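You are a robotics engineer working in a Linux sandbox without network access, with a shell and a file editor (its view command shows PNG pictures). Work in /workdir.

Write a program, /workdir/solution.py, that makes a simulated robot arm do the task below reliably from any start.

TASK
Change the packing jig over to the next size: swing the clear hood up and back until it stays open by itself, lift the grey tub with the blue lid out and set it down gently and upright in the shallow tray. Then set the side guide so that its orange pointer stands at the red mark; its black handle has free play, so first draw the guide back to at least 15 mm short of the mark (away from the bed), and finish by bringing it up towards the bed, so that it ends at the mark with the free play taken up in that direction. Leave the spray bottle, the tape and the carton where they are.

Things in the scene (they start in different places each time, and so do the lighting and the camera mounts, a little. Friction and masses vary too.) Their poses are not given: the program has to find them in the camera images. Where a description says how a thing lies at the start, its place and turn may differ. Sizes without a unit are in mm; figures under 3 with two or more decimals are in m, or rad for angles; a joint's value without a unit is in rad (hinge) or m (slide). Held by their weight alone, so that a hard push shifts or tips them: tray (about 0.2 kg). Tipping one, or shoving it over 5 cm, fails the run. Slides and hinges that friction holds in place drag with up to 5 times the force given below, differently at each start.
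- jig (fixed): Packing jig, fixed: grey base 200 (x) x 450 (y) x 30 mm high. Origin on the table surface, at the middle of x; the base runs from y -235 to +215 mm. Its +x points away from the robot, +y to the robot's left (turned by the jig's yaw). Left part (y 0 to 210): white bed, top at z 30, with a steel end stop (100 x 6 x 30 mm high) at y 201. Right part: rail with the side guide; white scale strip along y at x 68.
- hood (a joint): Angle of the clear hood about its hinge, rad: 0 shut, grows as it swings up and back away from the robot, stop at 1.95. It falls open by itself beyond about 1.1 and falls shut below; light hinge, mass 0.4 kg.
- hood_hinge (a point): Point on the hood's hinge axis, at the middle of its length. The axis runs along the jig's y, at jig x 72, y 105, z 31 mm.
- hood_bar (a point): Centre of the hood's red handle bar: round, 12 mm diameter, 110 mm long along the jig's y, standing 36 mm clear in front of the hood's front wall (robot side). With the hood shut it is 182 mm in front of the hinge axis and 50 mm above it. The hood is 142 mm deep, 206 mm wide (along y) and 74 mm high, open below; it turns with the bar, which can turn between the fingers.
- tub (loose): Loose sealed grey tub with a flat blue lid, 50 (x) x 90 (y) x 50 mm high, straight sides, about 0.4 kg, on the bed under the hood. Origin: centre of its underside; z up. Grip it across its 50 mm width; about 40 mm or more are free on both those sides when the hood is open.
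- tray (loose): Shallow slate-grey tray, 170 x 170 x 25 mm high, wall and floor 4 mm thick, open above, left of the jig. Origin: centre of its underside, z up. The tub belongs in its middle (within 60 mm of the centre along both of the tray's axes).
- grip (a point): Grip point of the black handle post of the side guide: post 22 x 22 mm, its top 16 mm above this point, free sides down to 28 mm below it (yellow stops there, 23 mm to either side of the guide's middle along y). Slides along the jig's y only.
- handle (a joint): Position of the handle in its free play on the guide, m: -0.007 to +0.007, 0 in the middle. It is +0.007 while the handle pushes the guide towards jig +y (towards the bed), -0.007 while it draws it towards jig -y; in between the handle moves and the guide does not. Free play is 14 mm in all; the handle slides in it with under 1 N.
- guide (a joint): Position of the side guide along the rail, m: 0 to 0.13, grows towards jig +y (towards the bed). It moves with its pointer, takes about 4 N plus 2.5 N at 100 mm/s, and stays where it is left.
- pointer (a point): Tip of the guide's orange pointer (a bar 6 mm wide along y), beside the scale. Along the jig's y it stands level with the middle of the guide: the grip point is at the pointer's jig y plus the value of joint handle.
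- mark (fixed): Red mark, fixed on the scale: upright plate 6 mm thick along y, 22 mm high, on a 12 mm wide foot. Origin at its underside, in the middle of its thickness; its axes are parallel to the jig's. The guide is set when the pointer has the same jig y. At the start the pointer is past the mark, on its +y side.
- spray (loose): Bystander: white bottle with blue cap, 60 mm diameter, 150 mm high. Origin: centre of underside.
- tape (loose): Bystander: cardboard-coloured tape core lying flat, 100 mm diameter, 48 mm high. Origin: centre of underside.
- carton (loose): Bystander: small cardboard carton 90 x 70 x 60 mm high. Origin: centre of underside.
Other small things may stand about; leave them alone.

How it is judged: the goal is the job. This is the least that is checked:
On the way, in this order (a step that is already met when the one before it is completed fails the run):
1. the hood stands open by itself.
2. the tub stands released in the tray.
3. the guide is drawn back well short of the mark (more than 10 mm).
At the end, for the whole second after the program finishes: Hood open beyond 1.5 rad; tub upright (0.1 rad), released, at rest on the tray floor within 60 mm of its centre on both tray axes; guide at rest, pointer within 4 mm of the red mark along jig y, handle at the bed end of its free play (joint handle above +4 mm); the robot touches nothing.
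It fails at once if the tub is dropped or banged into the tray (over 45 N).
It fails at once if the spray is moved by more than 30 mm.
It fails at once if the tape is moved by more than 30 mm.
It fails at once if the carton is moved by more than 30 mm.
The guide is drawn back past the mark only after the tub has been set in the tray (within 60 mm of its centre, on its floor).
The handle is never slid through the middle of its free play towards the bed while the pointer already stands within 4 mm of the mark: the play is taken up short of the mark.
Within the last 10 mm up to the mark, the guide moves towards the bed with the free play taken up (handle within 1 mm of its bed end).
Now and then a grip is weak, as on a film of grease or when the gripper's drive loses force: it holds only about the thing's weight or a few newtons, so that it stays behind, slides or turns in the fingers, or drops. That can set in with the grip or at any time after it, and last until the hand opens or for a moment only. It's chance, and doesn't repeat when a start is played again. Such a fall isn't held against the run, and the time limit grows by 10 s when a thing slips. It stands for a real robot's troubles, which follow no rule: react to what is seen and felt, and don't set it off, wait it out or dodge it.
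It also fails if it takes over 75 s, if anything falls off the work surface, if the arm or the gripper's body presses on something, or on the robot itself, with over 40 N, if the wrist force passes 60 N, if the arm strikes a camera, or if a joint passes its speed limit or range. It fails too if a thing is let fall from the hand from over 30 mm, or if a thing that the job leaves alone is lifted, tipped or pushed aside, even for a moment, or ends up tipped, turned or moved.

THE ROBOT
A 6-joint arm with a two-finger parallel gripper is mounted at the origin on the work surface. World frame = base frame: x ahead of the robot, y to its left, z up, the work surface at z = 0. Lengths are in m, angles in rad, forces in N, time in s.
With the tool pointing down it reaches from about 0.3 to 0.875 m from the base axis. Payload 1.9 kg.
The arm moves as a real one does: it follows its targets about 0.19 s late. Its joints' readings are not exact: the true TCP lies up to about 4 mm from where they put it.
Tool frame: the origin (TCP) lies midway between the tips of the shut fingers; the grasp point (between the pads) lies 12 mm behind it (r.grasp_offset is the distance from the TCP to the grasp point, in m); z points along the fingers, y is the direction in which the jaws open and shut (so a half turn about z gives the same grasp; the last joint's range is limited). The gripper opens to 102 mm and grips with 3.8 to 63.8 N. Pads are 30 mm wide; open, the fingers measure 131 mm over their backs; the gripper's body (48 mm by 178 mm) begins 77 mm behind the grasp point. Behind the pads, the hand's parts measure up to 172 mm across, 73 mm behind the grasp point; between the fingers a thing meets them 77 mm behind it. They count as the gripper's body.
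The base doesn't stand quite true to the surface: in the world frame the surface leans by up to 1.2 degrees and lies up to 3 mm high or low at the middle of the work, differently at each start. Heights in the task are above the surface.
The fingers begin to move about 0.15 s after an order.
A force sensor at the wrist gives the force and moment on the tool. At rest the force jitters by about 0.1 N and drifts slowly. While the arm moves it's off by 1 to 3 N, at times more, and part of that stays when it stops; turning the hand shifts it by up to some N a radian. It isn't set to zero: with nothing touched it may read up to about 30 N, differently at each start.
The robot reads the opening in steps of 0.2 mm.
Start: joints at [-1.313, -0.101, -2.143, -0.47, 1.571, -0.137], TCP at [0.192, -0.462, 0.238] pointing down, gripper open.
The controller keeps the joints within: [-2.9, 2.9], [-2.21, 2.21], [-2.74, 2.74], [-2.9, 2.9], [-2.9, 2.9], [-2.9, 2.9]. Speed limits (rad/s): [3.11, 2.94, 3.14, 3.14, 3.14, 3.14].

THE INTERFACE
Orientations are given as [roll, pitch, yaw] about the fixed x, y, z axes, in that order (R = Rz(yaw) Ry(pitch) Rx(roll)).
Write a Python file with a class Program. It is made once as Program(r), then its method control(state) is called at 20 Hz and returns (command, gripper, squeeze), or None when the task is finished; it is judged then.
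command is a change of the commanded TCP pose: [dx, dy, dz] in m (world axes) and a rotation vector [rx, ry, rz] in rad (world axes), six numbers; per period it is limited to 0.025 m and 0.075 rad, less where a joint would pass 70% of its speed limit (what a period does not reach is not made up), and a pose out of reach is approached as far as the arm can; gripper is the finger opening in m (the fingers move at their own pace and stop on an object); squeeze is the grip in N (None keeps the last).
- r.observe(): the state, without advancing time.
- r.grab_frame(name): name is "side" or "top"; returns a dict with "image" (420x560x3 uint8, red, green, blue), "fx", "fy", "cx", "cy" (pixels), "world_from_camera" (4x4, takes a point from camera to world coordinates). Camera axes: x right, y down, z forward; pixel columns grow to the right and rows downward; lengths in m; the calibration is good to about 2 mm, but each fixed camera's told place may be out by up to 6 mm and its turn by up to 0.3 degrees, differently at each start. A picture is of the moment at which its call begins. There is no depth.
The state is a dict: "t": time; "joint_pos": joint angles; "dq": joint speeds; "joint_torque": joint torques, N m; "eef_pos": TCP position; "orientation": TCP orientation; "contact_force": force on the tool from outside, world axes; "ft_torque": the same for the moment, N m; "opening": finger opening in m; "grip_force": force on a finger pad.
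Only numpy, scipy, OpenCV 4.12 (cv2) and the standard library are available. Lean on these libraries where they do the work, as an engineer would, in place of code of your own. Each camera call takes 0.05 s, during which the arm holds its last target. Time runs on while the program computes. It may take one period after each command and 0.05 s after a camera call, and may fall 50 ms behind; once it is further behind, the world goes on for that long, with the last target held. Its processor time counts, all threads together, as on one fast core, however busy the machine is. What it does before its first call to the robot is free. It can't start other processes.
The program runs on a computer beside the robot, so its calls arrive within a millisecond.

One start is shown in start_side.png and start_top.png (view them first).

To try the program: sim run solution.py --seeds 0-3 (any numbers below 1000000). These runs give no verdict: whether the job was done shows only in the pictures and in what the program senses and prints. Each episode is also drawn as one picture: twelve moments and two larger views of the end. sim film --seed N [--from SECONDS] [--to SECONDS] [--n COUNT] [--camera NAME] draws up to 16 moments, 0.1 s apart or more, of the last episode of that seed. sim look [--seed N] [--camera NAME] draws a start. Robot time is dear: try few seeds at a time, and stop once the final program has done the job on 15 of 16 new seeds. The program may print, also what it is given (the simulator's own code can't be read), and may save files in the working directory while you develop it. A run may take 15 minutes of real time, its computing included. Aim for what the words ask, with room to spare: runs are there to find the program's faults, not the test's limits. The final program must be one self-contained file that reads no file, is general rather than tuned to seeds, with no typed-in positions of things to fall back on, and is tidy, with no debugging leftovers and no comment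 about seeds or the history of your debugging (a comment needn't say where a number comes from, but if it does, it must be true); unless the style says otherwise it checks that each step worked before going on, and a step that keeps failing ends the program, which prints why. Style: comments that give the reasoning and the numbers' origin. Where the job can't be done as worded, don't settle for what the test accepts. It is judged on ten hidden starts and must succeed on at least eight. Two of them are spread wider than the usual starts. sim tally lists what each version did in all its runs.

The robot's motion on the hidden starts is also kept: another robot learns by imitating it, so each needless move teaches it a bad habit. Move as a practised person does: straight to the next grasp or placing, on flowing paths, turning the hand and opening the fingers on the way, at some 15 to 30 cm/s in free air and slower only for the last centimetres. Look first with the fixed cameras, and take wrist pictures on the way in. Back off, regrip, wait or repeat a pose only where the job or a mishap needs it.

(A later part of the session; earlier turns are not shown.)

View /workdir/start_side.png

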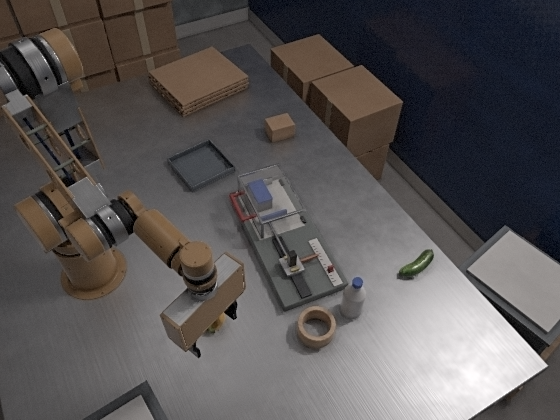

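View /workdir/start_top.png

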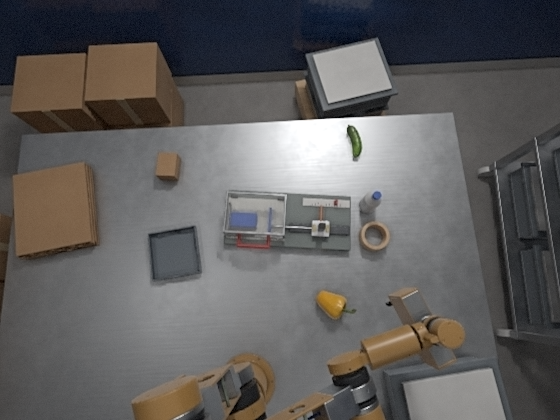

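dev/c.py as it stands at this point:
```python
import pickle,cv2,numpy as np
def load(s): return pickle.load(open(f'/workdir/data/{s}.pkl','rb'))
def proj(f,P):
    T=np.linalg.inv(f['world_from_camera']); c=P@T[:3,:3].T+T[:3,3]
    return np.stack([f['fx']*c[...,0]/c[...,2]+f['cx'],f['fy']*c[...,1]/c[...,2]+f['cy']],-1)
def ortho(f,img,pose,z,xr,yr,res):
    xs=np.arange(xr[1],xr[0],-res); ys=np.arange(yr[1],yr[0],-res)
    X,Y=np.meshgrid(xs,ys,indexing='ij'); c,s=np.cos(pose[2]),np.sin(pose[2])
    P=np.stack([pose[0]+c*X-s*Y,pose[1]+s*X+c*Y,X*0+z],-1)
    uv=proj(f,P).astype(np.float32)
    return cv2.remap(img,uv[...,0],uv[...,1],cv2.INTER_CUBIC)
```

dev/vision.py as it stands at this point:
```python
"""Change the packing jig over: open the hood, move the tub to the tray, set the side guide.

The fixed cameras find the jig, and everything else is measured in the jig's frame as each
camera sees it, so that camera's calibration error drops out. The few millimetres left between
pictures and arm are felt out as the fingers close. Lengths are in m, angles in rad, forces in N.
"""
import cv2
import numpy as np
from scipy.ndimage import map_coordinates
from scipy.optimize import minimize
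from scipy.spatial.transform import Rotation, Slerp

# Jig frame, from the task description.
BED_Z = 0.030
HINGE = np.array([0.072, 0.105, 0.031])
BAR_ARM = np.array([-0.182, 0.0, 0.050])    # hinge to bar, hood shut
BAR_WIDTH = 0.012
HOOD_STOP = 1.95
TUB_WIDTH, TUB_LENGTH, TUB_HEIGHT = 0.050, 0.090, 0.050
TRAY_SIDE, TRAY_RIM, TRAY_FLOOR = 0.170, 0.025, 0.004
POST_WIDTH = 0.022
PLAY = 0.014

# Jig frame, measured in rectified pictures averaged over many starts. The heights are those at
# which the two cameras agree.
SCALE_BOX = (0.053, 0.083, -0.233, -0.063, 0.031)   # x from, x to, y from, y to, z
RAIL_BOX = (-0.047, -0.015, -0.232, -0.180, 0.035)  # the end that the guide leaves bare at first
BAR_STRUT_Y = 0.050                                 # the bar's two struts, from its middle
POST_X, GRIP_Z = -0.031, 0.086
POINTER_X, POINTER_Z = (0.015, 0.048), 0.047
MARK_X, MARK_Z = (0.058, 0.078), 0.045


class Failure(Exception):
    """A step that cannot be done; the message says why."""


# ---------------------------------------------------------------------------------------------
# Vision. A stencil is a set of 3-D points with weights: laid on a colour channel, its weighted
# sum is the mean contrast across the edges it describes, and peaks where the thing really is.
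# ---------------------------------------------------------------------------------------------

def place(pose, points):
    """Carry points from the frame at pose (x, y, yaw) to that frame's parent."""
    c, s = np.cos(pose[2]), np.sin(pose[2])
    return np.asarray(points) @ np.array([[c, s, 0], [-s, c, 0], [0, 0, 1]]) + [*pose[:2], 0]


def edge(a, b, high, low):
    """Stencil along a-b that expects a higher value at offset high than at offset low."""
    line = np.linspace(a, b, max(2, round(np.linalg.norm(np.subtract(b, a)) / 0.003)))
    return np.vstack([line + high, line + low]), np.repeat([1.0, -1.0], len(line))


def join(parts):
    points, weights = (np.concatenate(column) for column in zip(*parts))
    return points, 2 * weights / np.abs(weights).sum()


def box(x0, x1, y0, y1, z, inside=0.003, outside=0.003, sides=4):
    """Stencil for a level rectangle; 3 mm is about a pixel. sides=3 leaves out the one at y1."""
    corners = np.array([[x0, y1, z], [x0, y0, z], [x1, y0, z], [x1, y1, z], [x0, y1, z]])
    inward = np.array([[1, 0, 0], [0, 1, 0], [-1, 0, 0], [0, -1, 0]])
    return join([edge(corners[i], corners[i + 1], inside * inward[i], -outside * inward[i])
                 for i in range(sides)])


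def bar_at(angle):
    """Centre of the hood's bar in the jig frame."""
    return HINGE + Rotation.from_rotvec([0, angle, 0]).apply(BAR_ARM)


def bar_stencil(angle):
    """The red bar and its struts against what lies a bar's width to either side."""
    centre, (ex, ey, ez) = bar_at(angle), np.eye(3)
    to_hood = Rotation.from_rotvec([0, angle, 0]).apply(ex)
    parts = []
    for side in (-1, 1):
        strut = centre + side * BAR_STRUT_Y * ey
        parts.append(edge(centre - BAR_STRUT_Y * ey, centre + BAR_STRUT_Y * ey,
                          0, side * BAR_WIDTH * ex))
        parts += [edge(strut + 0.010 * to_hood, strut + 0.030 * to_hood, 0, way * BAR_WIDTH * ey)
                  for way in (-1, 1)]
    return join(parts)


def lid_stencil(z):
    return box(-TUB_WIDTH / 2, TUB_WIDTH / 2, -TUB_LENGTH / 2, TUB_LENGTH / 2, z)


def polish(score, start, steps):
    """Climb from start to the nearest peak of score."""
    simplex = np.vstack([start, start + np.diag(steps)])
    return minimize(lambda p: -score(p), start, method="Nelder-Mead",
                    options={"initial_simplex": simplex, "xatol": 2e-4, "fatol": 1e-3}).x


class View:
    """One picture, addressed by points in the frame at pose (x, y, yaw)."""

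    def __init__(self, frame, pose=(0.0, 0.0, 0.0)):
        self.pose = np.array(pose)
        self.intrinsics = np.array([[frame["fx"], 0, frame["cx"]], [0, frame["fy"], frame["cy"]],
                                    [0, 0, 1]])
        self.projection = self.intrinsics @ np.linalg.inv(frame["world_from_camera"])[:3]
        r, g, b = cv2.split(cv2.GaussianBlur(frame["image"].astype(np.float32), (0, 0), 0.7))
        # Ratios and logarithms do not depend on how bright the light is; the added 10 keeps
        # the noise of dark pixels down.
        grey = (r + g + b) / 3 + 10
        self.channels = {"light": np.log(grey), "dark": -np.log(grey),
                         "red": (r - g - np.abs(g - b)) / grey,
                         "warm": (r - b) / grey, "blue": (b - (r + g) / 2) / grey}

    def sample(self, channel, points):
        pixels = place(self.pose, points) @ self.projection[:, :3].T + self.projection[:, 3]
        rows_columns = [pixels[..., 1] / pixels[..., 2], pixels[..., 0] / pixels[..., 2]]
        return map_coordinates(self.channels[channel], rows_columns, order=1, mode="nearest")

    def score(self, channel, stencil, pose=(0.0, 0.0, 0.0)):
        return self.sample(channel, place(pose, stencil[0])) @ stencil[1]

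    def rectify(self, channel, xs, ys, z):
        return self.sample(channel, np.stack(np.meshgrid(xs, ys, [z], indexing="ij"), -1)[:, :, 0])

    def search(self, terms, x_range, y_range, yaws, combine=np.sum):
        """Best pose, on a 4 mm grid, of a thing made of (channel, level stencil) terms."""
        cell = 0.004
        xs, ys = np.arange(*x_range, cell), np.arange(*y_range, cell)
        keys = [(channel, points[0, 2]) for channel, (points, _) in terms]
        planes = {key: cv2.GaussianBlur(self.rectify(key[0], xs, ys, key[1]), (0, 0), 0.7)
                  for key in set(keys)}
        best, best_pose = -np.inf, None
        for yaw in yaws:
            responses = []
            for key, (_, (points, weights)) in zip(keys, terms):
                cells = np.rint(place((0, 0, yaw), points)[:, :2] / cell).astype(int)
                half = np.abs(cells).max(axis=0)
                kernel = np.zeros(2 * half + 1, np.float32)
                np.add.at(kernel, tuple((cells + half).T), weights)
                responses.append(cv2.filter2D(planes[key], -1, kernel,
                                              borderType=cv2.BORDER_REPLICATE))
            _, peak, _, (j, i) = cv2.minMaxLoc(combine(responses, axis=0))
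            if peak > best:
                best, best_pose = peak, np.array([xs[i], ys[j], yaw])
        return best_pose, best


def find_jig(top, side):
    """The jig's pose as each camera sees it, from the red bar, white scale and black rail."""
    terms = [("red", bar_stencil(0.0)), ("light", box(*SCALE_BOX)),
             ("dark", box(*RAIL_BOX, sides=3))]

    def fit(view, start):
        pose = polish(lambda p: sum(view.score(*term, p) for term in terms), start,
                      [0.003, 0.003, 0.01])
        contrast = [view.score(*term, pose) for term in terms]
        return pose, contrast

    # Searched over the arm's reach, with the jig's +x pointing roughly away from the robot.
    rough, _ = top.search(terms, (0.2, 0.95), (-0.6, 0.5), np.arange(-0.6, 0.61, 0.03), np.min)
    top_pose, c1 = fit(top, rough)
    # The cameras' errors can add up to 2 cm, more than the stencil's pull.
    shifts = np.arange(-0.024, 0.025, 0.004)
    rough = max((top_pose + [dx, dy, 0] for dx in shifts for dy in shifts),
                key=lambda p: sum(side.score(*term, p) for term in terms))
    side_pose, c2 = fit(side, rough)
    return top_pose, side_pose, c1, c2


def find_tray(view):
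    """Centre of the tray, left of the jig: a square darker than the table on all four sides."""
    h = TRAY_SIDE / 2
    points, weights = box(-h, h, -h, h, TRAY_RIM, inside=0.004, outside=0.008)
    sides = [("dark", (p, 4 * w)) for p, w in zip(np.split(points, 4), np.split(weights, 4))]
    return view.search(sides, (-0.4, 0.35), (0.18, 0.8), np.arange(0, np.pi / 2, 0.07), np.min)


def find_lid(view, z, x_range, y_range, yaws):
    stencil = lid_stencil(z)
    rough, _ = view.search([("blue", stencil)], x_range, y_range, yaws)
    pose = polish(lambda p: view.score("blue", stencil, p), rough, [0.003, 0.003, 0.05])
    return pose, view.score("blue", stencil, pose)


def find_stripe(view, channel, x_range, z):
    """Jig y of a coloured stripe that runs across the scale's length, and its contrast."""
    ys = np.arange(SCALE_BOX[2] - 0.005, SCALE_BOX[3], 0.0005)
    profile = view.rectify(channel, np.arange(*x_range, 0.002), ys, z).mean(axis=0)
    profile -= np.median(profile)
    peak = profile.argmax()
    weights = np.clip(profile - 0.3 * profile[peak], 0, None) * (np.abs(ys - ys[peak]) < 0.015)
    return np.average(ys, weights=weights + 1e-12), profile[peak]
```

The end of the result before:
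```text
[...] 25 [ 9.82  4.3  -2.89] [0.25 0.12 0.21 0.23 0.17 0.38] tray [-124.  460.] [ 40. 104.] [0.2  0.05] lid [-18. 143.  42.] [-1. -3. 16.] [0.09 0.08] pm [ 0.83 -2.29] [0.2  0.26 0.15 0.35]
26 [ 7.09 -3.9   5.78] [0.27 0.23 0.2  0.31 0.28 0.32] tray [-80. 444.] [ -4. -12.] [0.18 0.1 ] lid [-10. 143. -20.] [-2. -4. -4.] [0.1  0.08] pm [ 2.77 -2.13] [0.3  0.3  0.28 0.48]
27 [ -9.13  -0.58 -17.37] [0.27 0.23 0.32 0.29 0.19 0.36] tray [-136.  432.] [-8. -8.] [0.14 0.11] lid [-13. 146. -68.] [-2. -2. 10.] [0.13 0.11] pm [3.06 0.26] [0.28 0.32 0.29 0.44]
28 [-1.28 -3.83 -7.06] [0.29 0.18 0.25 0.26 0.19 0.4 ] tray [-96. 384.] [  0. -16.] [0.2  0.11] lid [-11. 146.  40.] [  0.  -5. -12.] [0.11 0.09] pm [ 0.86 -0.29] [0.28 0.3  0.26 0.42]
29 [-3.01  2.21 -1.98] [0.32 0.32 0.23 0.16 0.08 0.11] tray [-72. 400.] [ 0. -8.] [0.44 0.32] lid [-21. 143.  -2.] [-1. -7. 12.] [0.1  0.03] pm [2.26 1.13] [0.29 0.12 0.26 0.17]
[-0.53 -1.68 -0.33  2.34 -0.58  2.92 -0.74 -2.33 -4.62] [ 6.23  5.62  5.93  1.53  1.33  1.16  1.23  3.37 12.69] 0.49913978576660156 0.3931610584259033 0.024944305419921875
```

```bash
cd /workdir; cat > dev/tv2.py <<'E'
from vision import *
from c import load,proj
np.set_printoptions(suppress=True,linewidth=250,precision=2)
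ims=[];G={}
for s in range(30):
    d=load(s); V=[View(d[n][0]) for n in('top','side')]
    a,b,c1,c2=find_jig(*V); V[0].pose=a;V[1].pose=b
    out=[]
    for v,n in zip(V,('top','side')):
        im=cv2.GaussianBlur(d[n][0]['image'].astype(np.float32),(0,0),.7); r,g,bl=cv2.split(im)
        v.channels.update(rb=r-bl,rg=r-g,rr=r-(g+bl)/2,rn=(r-(g+bl)/2)/((r+g+bl)/3+10),slate=-np.log(r+10)+3*v.channels['blue'].clip(-.3,.15))
    h=TRAY_SIDE/2
    for ch,i_,o_ in(('dark',.004,.008),('slate',.004,.008),('slate',.006,.014)):
        points, weights = box(-h, h, -h, h, TRAY_RIM, inside=i_, outside=o_)
        sides = [(ch, (p, 4 * w)) for p, w in zip(np.split(points, 4), np.split(weights, 4))]
        M=[]
        def comb(r,axis): m=np.min(r,axis=0); M.append(m); return m
        p,c=V[0].search(sides, (-0.4, 0.35), (0.18, 0.8), np.arange(0, np.pi / 2, 0.07), comb)
        M=np.max(M,0); i,j=np.unravel_index(M.argmax(),M.shape); M[max(0,i-8):i+8,max(0,j-8):j+8]=0; out+=[c,M.max()]
    print(s,np.array(out))
    im=d['top'][0]['image'][...,::-1].copy()
    cv2.polylines(im,[proj(d['top'][0],place(a,place(p,[[h,h,.025],[h,-h,.025],[-h,-h,.025],[-h,h,.025]]))).round().astype(np.int32)],1,(0,255,255)); ims.append(im[130:330,70:270])
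    for ch in('rb','rg','rr','rn','warm','red'):
        G.setdefault('p'+ch,[]).append([find_stripe(v,ch,(.012,.045),.047)[0] for v in V])
        G.setdefault('m'+ch,[]).append([find_stripe(v,ch,(.052,.085),.045)[0] for v in V])
G={k:np.array(v)*1e3 for k,v in G.items()}
for k in G: print(k,(G[k]-G[k[0]+'rr']).mean(0),(G[k]-G[k[0]+'rr']).std(0),np.diff(G[k]).mean())
for p in('rb','rr','rn','warm'):
  for m in('rg','rr','rn','red'):
    e=np.diff(G['p'+p]-G['m'+m]); print(p,m,e.mean().round(2),e.std().round(2))
cv2.imwrite('/tmp/a.png',np.vstack([np.hstack(ims[i:i+6]) for i in range(0,30,6)]))
E
python3 dev/tv2.py
```

View /tmp/a.png

```text
0 [0.29 0.1  0.42 0.12 0.59 0.17]
1 [0.2  0.06 0.32 0.06 0.4  0.09]
2 [0.5  0.1  0.6  0.13 0.81 0.16]
3 [0.36 0.07 0.44 0.09 0.65 0.15]
4 [0.21 0.04 0.32 0.07 0.46 0.1 ]
5 [0.27 0.06 0.37 0.08 0.59 0.13]
6 [0.16 0.05 0.25 0.06 0.38 0.1 ]
7 [0.15 0.05 0.24 0.09 0.43 0.12]
8 [0.21 0.03 0.35 0.07 0.48 0.11]
9 [0.34 0.07 0.43 0.08 0.66 0.14]
10 [0.12 0.05 0.2  0.06 0.29 0.09]
11 [0.21 0.05 0.32 0.09 0.48 0.14]
12 [0.25 0.06 0.47 0.1  0.62 0.17]
13 [0.4  0.07 0.46 0.09 0.54 0.13]
14 [0.26 0.06 0.36 0.07 0.54 0.11]
15 [0.22 0.05 0.3  0.07 0.47 0.1 ]
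16 [0.1  0.05 0.28 0.08 0.4  0.13]
17 [0.23 0.06 0.34 0.07 0.47 0.13]
18 [0.2  0.04 0.27 0.06 0.41 0.1 ]
19 [0.15 0.05 0.31 0.07 0.45 0.1 ]
20 [0.23 0.05 0.34 0.07 0.52 0.1 ]
21 [0.21 0.06 0.26 0.07 0.38 0.11]
22 [0.26 0.06 0.33 0.1  0.49 0.13]
23 [0.27 0.05 0.31 0.07 0.48 0.11]
24 [0.39 0.06 0.5  0.08 0.78 0.13]
25 [0.2  0.04 0.33 0.07 0.49 0.11]
26 [0.18 0.04 0.27 0.05 0.38 0.09]
27 [0.14 0.04 0.22 0.06 0.31 0.11]
28 [0.2  0.06 0.3  0.08 0.49 0.12]
29 [0.44 0.13 0.49 0.14 0.68 0.21]
prb [0.   0.02] [0.02 0.03] 3.0088859907089773
mrb [0.   0.14] [0.11 0.16] 1.8403075886720368
prg [-0.01 -0.02] [0.04 0.03] 2.9827571301697335
mrg [-0.01 -0.12] [0.11 0.15] 1.5926041294086597
prr [0. 0.] [0. 0.] 2.997126333736687
mrr [0. 0.] [0. 0.] 1.7098429664429213
prn [-0.07 -0.83] [0.53 0.4 ] 2.2383182275399083
mrn [ 0.16 -1.75] [0.65 0.83] -0.2009060831177455
pwarm [-0.07 -0.8 ] [0.53 0.4 ] 2.2681488439492368
mwarm [ 0.18 -1.74] [0.64 0.83] -0.21284506034672102
pred [-0.12 -1.1 ] [0.72 0.41] 2.0209162288414304
mred [ 0.11 -1.72] [0.69 0.83] -0.11504940800928219
rb rg 1.42 0.92
rb rr 1.3 0.96
rb rn 3.21 1.06
rb red 3.12 1.04
rr rg 1.4 0.94
rr rr 1.29 0.98
rr rn 3.2 1.08
rr red 3.11 1.05
rn rg 0.65 1.09
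rn rr 0.53 1.12
rn rn 2.44 1.25
rn red 2.35 1.22
warm rg 0.68 1.08
warm rr 0.56 1.11
warm rn 2.47 1.24
warm red 2.38 1.22
```

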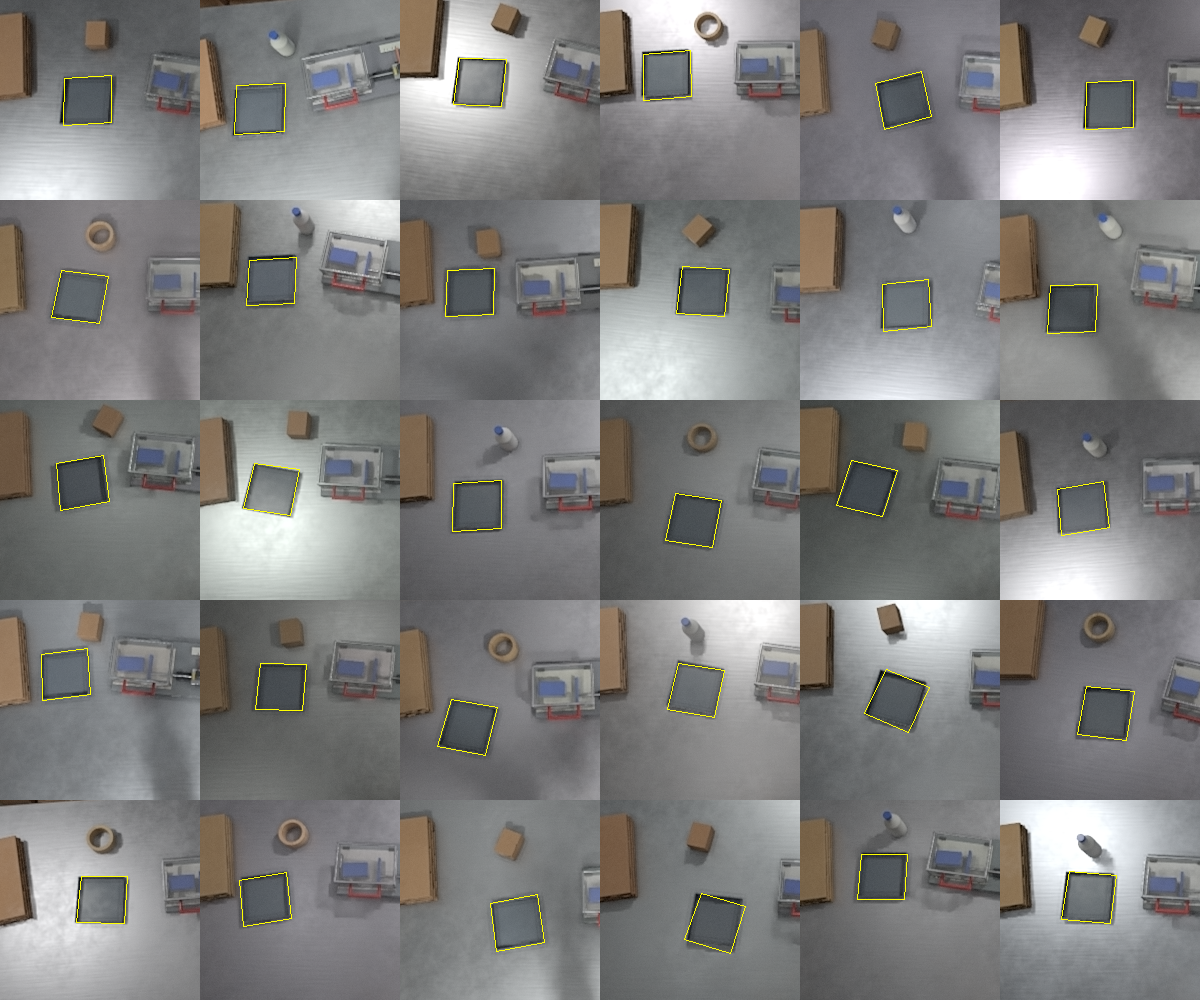

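```bash
cd /workdir; python3 - <<'E'
s=open('dev/vision.py').read()
s=s.replace("POINTER_X, POINTER_Z = (0.015, 0.048), 0.047","POINTER_X, POINTER_Z = (0.012, 0.045), 0.0485").replace("MARK_X, MARK_Z = (0.058, 0.078), 0.045","MARK_X, MARK_Z = (0.052, 0.085), 0.045")
s=s.replace('''        self.channels = {"light": np.log(grey), "dark": -np.log(grey),
                         "red": (r - g - np.abs(g - b)) / grey,
                         "warm": (r - b) / grey, "blue": (b - (r + g) / 2) / grey}
''','''        light, blue = np.log(grey), (b - (r + g) / 2) / grey
        self.channels = {"light": light, "dark": -light, "blue": blue,
                         "red": (r - g - np.abs(g - b)) / grey,
                         "slate": 3 * np.clip(blue, -0.3, 0.15) - np.log(r + 10),
                         # Left linear, so that a thin stripe's centroid is not pulled towards
                         # its darker neighbour.
                         "warm": r - (g + b) / 2}
''')
s=s.replace('''        self.intrinsics = np.array([[frame["fx"], 0, frame["cx"]], [0, frame["fy"], frame["cy"]],
                                    [0, 0, 1]])
        self.projection = self.intrinsics @''','''        lens = np.array([[frame["fx"], 0, frame["cx"]], [0, frame["fy"], frame["cy"]], [0, 0, 1]])
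        self.projection = lens @''')
s=s[:s.index('def find_jig')]
s+='''def find_jig(top, side):
    """The jig's pose as each camera sees it, from the red bar, white scale and black rail."""
    terms = [("red", bar_stencil(0.0)), ("light", box(*SCALE_BOX)),
             ("dark", box(*RAIL_BOX, sides=3))]

    def match(view, pose):
        return sum(view.score(*term, pose) for term in terms)

    # Searched over the arm's reach, with the jig's +x pointing roughly away from the robot.
    # Taking the weakest of the three features keeps a stray red thing from passing for the jig.
    # That contrast was over 0.1 in all the pictures measured.
    rough, contrast = top.search(terms, (0.2, 0.95), (-0.6, 0.5), np.arange(-0.6, 0.61, 0.04),
                                 np.min)
    if contrast < 0.04:
        raise Failure("the jig, with its hood shut, is not in the top picture")
    steps = [0.003, 0.003, 0.01]
    top_pose = polish(lambda p: match(top, p), rough, steps)
    # The two cameras' errors can add up to 2 cm, more than the stencils' pull.
    shifts = np.arange(-0.024, 0.025, 0.004)
    rough = max((top_pose + [dx, dy, 0] for dx in shifts for dy in shifts),
                key=lambda p: match(side, p))
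    return top_pose, polish(lambda p: match(side, p), rough, steps)


def find_tray(top):
    """Pose of the tray, left of the jig: a square darker and bluer than the table all round."""
    h = TRAY_SIDE / 2
    points, weights = box(-h, h, -h, h, TRAY_RIM, inside=0.006, outside=0.014)
    sides = [("slate", (p, 4 * w)) for p, w in zip(np.split(points, 4), np.split(weights, 4))]
    pose, contrast = top.search(sides, (-0.4, 0.35), (0.18, 0.8), np.arange(0, np.pi / 2, 0.1),
                                np.min)
    if contrast < 0.15:     # half the least measured
        raise Failure("the tray is not in the top picture")
    return pose


def find_lid(view, z, x_range, y_range, yaws):
    """Pose of the blue lid, taken to lie level at height z, and its contrast."""
    stencil = lid_stencil(z)
    rough, _ = view.search([("blue", stencil)], x_range, y_range, yaws)
    pose = polish(lambda p: view.score("blue", stencil, p), rough, [0.003, 0.003, 0.05])
    return pose, view.score("blue", stencil, pose)


def find_stripe(view, x_range, z, y_range=(SCALE_BOX[2] - 0.005, SCALE_BOX[3])):
    """Jig y of the pointer or the mark, to a fraction of a pixel; None if it cannot be seen."""
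    ys = np.arange(*y_range, 0.0005)
    profile = view.rectify("warm", np.arange(*x_range, 0.002), ys, z).mean(axis=0)
    profile -= np.median(profile)
    peak = profile.argmax()
    if profile[peak] < 4:   # grey levels; a single pixel's noise is 2
        return None
    weights = np.clip(profile - 0.3 * profile[peak], 0, None) * (np.abs(ys - ys[peak]) < 0.015)
    return np.average(ys, weights=weights)


'''
open('dev/vision.py','w').write(s)
E
cat > dev/motion.py <<'E'
# ---------------------------------------------------------------------------------------------
# Motion. Every action is a generator that yields one command per control period.
# ---------------------------------------------------------------------------------------------

DT = 0.05
FAST, SLOW = 0.28, 0.06     # m/s in free air, and where a touch is possible
ACCELERATION = 0.7          # m/s^2
UP = np.array([0.0, 0.0, 1.0])


def rounded(points, radius):
    """The path through points, finely sampled, with its corners cut by parabolas."""
    path, u = [points[0]], np.linspace(0, 1, 20)[:, None]
    for i in range(1, len(points) - 1):
        corner, ends = points[i], []
        for j in (i - 1, i + 1):
            leg = points[j] - corner
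            # An inner leg is shared with the next corner.
            share = 1.0 if j in (0, len(points) - 1) else 0.5
            ends.append(corner + leg * min(share, radius / (np.linalg.norm(leg) + 1e-9)))
        path += list((1 - u) ** 2 * ends[0] + 2 * u * (1 - u) * corner + u ** 2 * ends[1])
    return np.array(path + [points[-1]])


def pace(length, speed, slow_last=0.0, slow=SLOW):
    """Distance covered after each period, from rest to rest, at slow for the last slow_last."""
    done, v = 0.0, 0.0
    while done < length:
        left = length - done
        v = min(v + ACCELERATION * DT, speed, np.sqrt(2 * ACCELERATION * left),
                np.sqrt(slow ** 2 + 2 * ACCELERATION * max(left - slow_last, 0.0)))
        done = min(done + v * DT, length)
        yield done


def beyond(value, band):
    """What is left of value outside the dead band."""
    return value - np.clip(value, -band, band)


class Arm:
    """Keeps the commanded pose, and moves it along smooth paths."""

    def __init__(self, state):
        self.state = state
        self.target = np.array(state["eef_pos"])
        self.attitude = Rotation.from_euler("xyz", state["orientation"])
        self.gripper, self.squeeze = state["opening"], None
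        self.tare()

    def tare(self):
        self.zero = np.array(self.state["contact_force"])

    @property
    def force(self):
        return self.state["contact_force"] - self.zero

    @property
    def position(self):
        return np.array(self.state["eef_pos"])

    @property
    def jaw_axis(self):
        return self.attitude.apply([0, 1, 0])

    def holds(self, width):
        return abs(self.state["opening"] - width) < 0.005

    def step(self, target, attitude=None):
        attitude = self.attitude if attitude is None else attitude
        command = np.r_[target - self.target, (attitude * self.attitude.inv()).as_rotvec()]
        self.target, self.attitude = np.array(target), attitude
        yield command, self.gripper, self.squeeze

    def wait(self, seconds, until=lambda: False):
        for _ in range(round(seconds / DT)):
            if until():
                return True
            yield from self.step(self.target)
        return until()

    def travel(self, points, attitude=None, gripper=None, radius=0.06, speed=FAST, slow_last=0.0,
               slow=SLOW, clear=(0.0, 0.0), stop=lambda left: False):
        """Flow through points. The hand turns and the fingers change on the way, except within
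        clear = (from the start, from the end). Returns False if stop(distance left) fires."""
        path = rounded([self.target, *points], radius)
        along = np.r_[0, np.cumsum(np.linalg.norm(np.diff(path, axis=0), axis=1))]
        goal = self.attitude if attitude is None else attitude
        turn = Slerp([0, 1], Rotation.concatenate([self.attitude, goal]))
        for s in pace(along[-1], speed, slow_last, slow):
            if stop(along[-1] - s):
                return False
            if gripper is not None and s >= clear[0]:
                self.gripper = gripper
            u = np.clip((s - clear[0]) / max(along[-1] - sum(clear), 1e-6), 0, 1)
            yield from self.step(np.array([np.interp(s, along, axis) for axis in path.T]),
                                 turn(u * u * (3 - 2 * u)))
        # The arm is still on its way when the target arrives.
        return not (yield from self.wait(0.15, lambda: stop(0.0)))

    def reach(self, points, attitude, gripper, slow_last, clear_first=0.0, radius=0.06):
        """Travel to a grasp. Returns False, having eased off, if the fingers land on something."""
        def landed(left):
            if left > slow_last:
                self.tare()
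            return np.linalg.norm(self.force) > 9

        arrived = yield from self.travel(points, attitude, gripper, radius, slow_last=slow_last,
                                         clear=(clear_first, slow_last + 0.02), stop=landed)
        if not arrived:
            yield from self.ease_off()
        return arrived

    def ease_off(self):
        """Put the target back to where the arm is, so that it stops pressing on."""
        back = self.position + 0.002 * self.force / max(np.linalg.norm(self.force), 1) - self.target
        yield from self.step(self.target + back * min(1, 0.02 / (np.linalg.norm(back) + 1e-9)))

    def grasp_fixed(self, width, squeeze):
        """Close on a thing that cannot shift towards the fingers' middle, so the hand has to.

        With one finger on it, its centre lies half the spare opening to that finger's side.
        """
        self.gripper, self.squeeze = 0.0, 8.0
        for _ in range(50):
            spare = self.state["opening"] - width
            if spare < 0.0015:
                break
            push, shift = self.force @ self.jaw_axis, 0.0
            if abs(push) > 4:
                centre = self.position + np.sign(push) * spare / 2 * self.jaw_axis
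                shift = np.clip((centre - self.target) @ self.jaw_axis, -0.002, 0.002)
            yield from self.step(self.target + shift * self.jaw_axis)
        self.squeeze = squeeze
        yield from self.wait(0.15)
        return self.holds(width)

    def release(self, opening):
        self.gripper = opening
        yield from self.wait(1.0, lambda: self.state["opening"] > opening - 0.006)


class Program:
    def __init__(self, r):
        self.r = r
        self.arm = None
        self.job = self.run()

    def control(self, state):
        if self.arm is None:
            self.arm = Arm(state)
        self.arm.state = state
        try:
            return next(self.job, None)
        except Failure as reason:
            print(f"Stopped: {reason}.")
            return None

    def run(self):
        self.survey()
        yield from self.open_hood()
        yield from self.move_tub()
        yield from self.set_guide()

    def look(self, camera):
        return View(self.r.grab_frame(camera), self.seen[camera])

    def world(self, point):
        return place(self.jig, point)

    def hand(self, yaw=0.0, lean=0.0):
        return Rotation.from_euler("xyz", [np.pi, 0, -np.pi / 2]) if False else (
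            Rotation.from_euler("yz", [-lean, self.jig[2] + yaw])
            * Rotation.from_euler("xyz", [np.pi, 0, -np.pi / 2]))

    def survey(self):
        top, side = (View(self.r.grab_frame(name)) for name in ("top", "side"))
        top.pose, side.pose = find_jig(top, side)
        self.seen = {"top": top.pose, "side": side.pose}
        self.jig = 0.55 * top.pose + 0.45 * side.pose
        self.tray = find_tray(top)
        self.tub, contrast = find_lid(top, BED_Z + TUB_HEIGHT, (-0.1, 0.1), (0.04, 0.25), np.arange(-0.4, 0.41, 0.1))
        p = [find_stripe(v, POINTER_X, POINTER_Z) for v in (top, side)]
        m = [find_stripe(v, MARK_X, MARK_Z) for v in (top, side)]
        self.pointer, self.gap = p[0], p[0] - m[0]
        self.mark_side = (m[1] + p[1] - self.gap) / 2
        print(self.seen, self.tray, self.tub, p, m)

    def open_hood(self):
        arm = self.arm
        DEPTH = 0.017
        bar = self.world(bar_at(0))
        ok = yield from arm.reach([bar + 0.11 * UP, bar - DEPTH * UP], self.hand(), 0.034, 0.045)
        print('reach', ok, arm.state['t'])
        ok = yield from arm.grasp_fixed(BAR_WIDTH, 20)
        print('grasp', ok, arm.state['t'], arm.target - bar)
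        self.jig[:2] += (arm.target - bar)[:2]
        R = np.linalg.norm(BAR_ARM); END = 1.88
        give = np.zeros(3)
        for s in pace(R * END, 0.18, 0.02):
            angle = s / R
            u = np.clip((angle - 0.8) / (END - 0.8), 0, 1)
            attitude = self.hand(lean=0.3 * u * u * (3 - 2 * u))
            bar = self.world(bar_at(angle))
            radial = (bar - self.world(HINGE)) / R
            give += radial * np.clip(5e-5 * beyond(arm.force @ radial, 4), -0.001, 0.001)
            yield from arm.step(bar + give + attitude.apply([0, 0, DEPTH]), attitude)
        yield from arm.wait(0.15)
        print('swung', give, arm.state['opening'], arm.state['t'])
        yield from arm.release(0.036)
        v = self.look('side')
        print([round(v.score('red', bar_stencil(a)), 2) for a in np.arange(1.7, 2.05, .025)])

    def move_tub(self):
        arm = self.arm
        grasp = self.world([*self.tub[:2], BED_Z + 0.018])
        out = arm.target - arm.attitude.apply([0, 0, 0.055])
        ok = yield from arm.reach([out, np.r_[grasp[:2], 0.2], grasp], self.hand(self.tub[2]), 0.078, 0.04, 0.04, radius=0.08)
        print('reach', ok, arm.state['t'])
        arm.gripper, arm.squeeze = 0.0, 35
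        yield from arm.wait(1.0, lambda: arm.state['grip_force'] > 20)
        print('tub', arm.state['opening'], arm.state['t'])
        down = self.world([*self.tray[:2], TRAY_FLOOR + 0.018 - 0.015])
        def touch(left):
            if left > 0.032:
                arm.tare()
            return arm.force[2] > 3
        ok = yield from arm.travel([grasp + 0.07 * UP, np.r_[down[:2], grasp[2] + 0.06], down], self.hand(), radius=0.035, slow_last=0.036, slow=0.03, stop=touch)
        print('placed', ok, arm.position, arm.force, arm.state['t'])
        yield from arm.ease_off()
        yield from arm.release(0.074)

    def set_guide(self):
        arm = self.arm
        grip = self.world([POST_X, self.pointer, GRIP_Z - 0.012])
        ok = yield from arm.reach([np.r_[arm.target[:2], 0.15], np.r_[grip[:2], 0.15], grip], self.hand(), 0.05, 0.035, 0.06, radius=0.045)
        print('reach', ok, arm.state['t'])
        ok = yield from arm.grasp_fixed(POST_WIDTH, 50)
        print('grasp', ok, arm.state['t'], arm.target - grip)
        along = self.world([0, 1, 0]) - self.world([0, 0, 0])
        def slide(d, speed):
            last = 0
            for s in pace(abs(d), speed):
                f = arm.force - along * (arm.force @ along)
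                give = np.clip(3e-5 * beyond(f, 4), -0.001, 0.001)
                yield from arm.step(arm.target + along * np.sign(d) * (s - last) + give)
                last = s
            yield from arm.wait(0.3)
        def gap():
            g = find_stripe(self.look('side'), POINTER_X, POINTER_Z) - self.mark_side
            print('gap', g, arm.position @ along, arm.state['t'])
            return g
        g = gap()
        yield from slide(-(g + PLAY + 0.02), 0.08)
        g = gap()
        yield from slide(PLAY - g - 0.003, 0.05)
        g = gap()
        yield from slide(-g, 0.02)
        g = gap()
        yield from arm.release(0.044)
        yield from arm.travel([arm.target + 0.06 * UP])
        g = gap()
E
cat > dev/log.py <<'E'

import pickle as _pk, time as _tm
_P=Program
class _R:
    def __init__(s,r,L): s.r=r; s.L=L; s.grasp_offset=r.grasp_offset
    def grab_frame(s,n):
        f=s.r.grab_frame(n); s.L['frames'].append((s.L['t'],n,f)); return f
    def observe(s): return s.r.observe()
class Program(_P):
    def __init__(s,r):
        s.L={'frames':[],'rows':[],'t':0}; super().__init__(_R(r,s.L))
    def control(s,st):
        s.L['t']=st['t']
        try: o=super().control(st)
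        except Exception:
            import traceback; print(traceback.format_exc()); o=None
        s.L['rows'].append(dict(st,target=s.arm.target.copy(),zero=s.arm.zero.copy(),g=s.arm.gripper))
        if o is None:
            s.r.grab_frame('top'); s.r.grab_frame('side')
            s.L['vars']={k:v for k,v in vars(s).items() if isinstance(v,(np.ndarray,float,dict)) and k!='L'}
            _pk.dump(s.L,open('/workdir/logs/%.4f_%.4f.pkl'%tuple(s.seen['top'][:2]),'wb')); print('log %.4f_%.4f'%tuple(s.seen['top'][:2]))
        return o
E
cat > dev/plot.py <<'E'
import pickle,sys,glob,os,numpy as np
np.set_printoptions(suppress=True,linewidth=200,precision=1)
f=max(glob.glob('/workdir/logs/%s*.pkl'%sys.argv[1]),key=os.path.getmtime); L=pickle.load(open(f,'rb'))
a,b,k=float(sys.argv[2]),float(sys.argv[3]),int(sys.argv[4])
for r in [r for r in L['rows'] if a<=r['t']<=b][::k]:
    print('%.2f'%r['t'],r['eef_pos']*1e3,(r['target']-r['eef_pos'])*1e3,'F',r['contact_force']-r['zero'],'o %.1f g %.1f'%(r['opening']*1e3,r['grip_force']))
E
mkdir -p logs; cat dev/vision.py dev/motion.py dev/log.py > dev/try.py; sim run dev/try.py --seeds 0
```

```text
seed 0: ran (21.95 s, 0.25 s of it while the program computed)
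  peaks (forces smoothed over 0.04 s; joint_speed as a share of its limit): {'wrist_N': 48.3, 'joint_speed': 0.35}
  printed:
    {'top': array([ 0.54145302, -0.12243625, -0.13034044]), 'side': array([ 0.53548858, -0.12502783, -0.13422943])} [-0.116  0.42   0.2  ] [-0.00991937  0.14617673 -0.08899216] [np.float64(-0.10294311601321321), np.float64(-0.10030046788040212)] [np.float64(-0.14844475500059004), np.float64(-0.14641312070027476)]
    reach True 3.6
    grasp True 4.05 [ 0.     0.    -0.017]
    swung [-0.00252673  0.00033571  0.00191864] 0.011236 6.55
    [np.float64(-0.01), np.float64(-0.04), np.float64(-0.07), np.float64(-0.07), np.float64(-0.03), np.float64(0.01), np.float64(0.03), np.float64(0.06), np.float64(0.11), np.float64(0.17), np.float64(0.19), np.float64(0.15), np.float64(0.1), np.float64(0.06)]
    reach True 9.05
    tub 0.050032 9.35
    placed False [0.48014523 0.30796361 0.02651106] [-12.96260826  -8.13213293  31.09436106] 11.85
    reach True 15.55
    grasp True 16.0 [0. 0. 0.]
    gap 0.04578451643045532 -0.15460574638341346 16.0
    gap -0.028548266485375423 -0.23091937733986376 17.4
    gap -0.010678729360977968 -0.1984107963362875 18.6
    gap 3.397823430384417e-05 -0.18785023500146694 19.5
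    gap 4.6582421481145e-05 -0.1847966325335792 20.5
    log 0.5415_-0.1224
seed 0 drawn, picture: /workdir/pics/film_31_0.png
1 run
```

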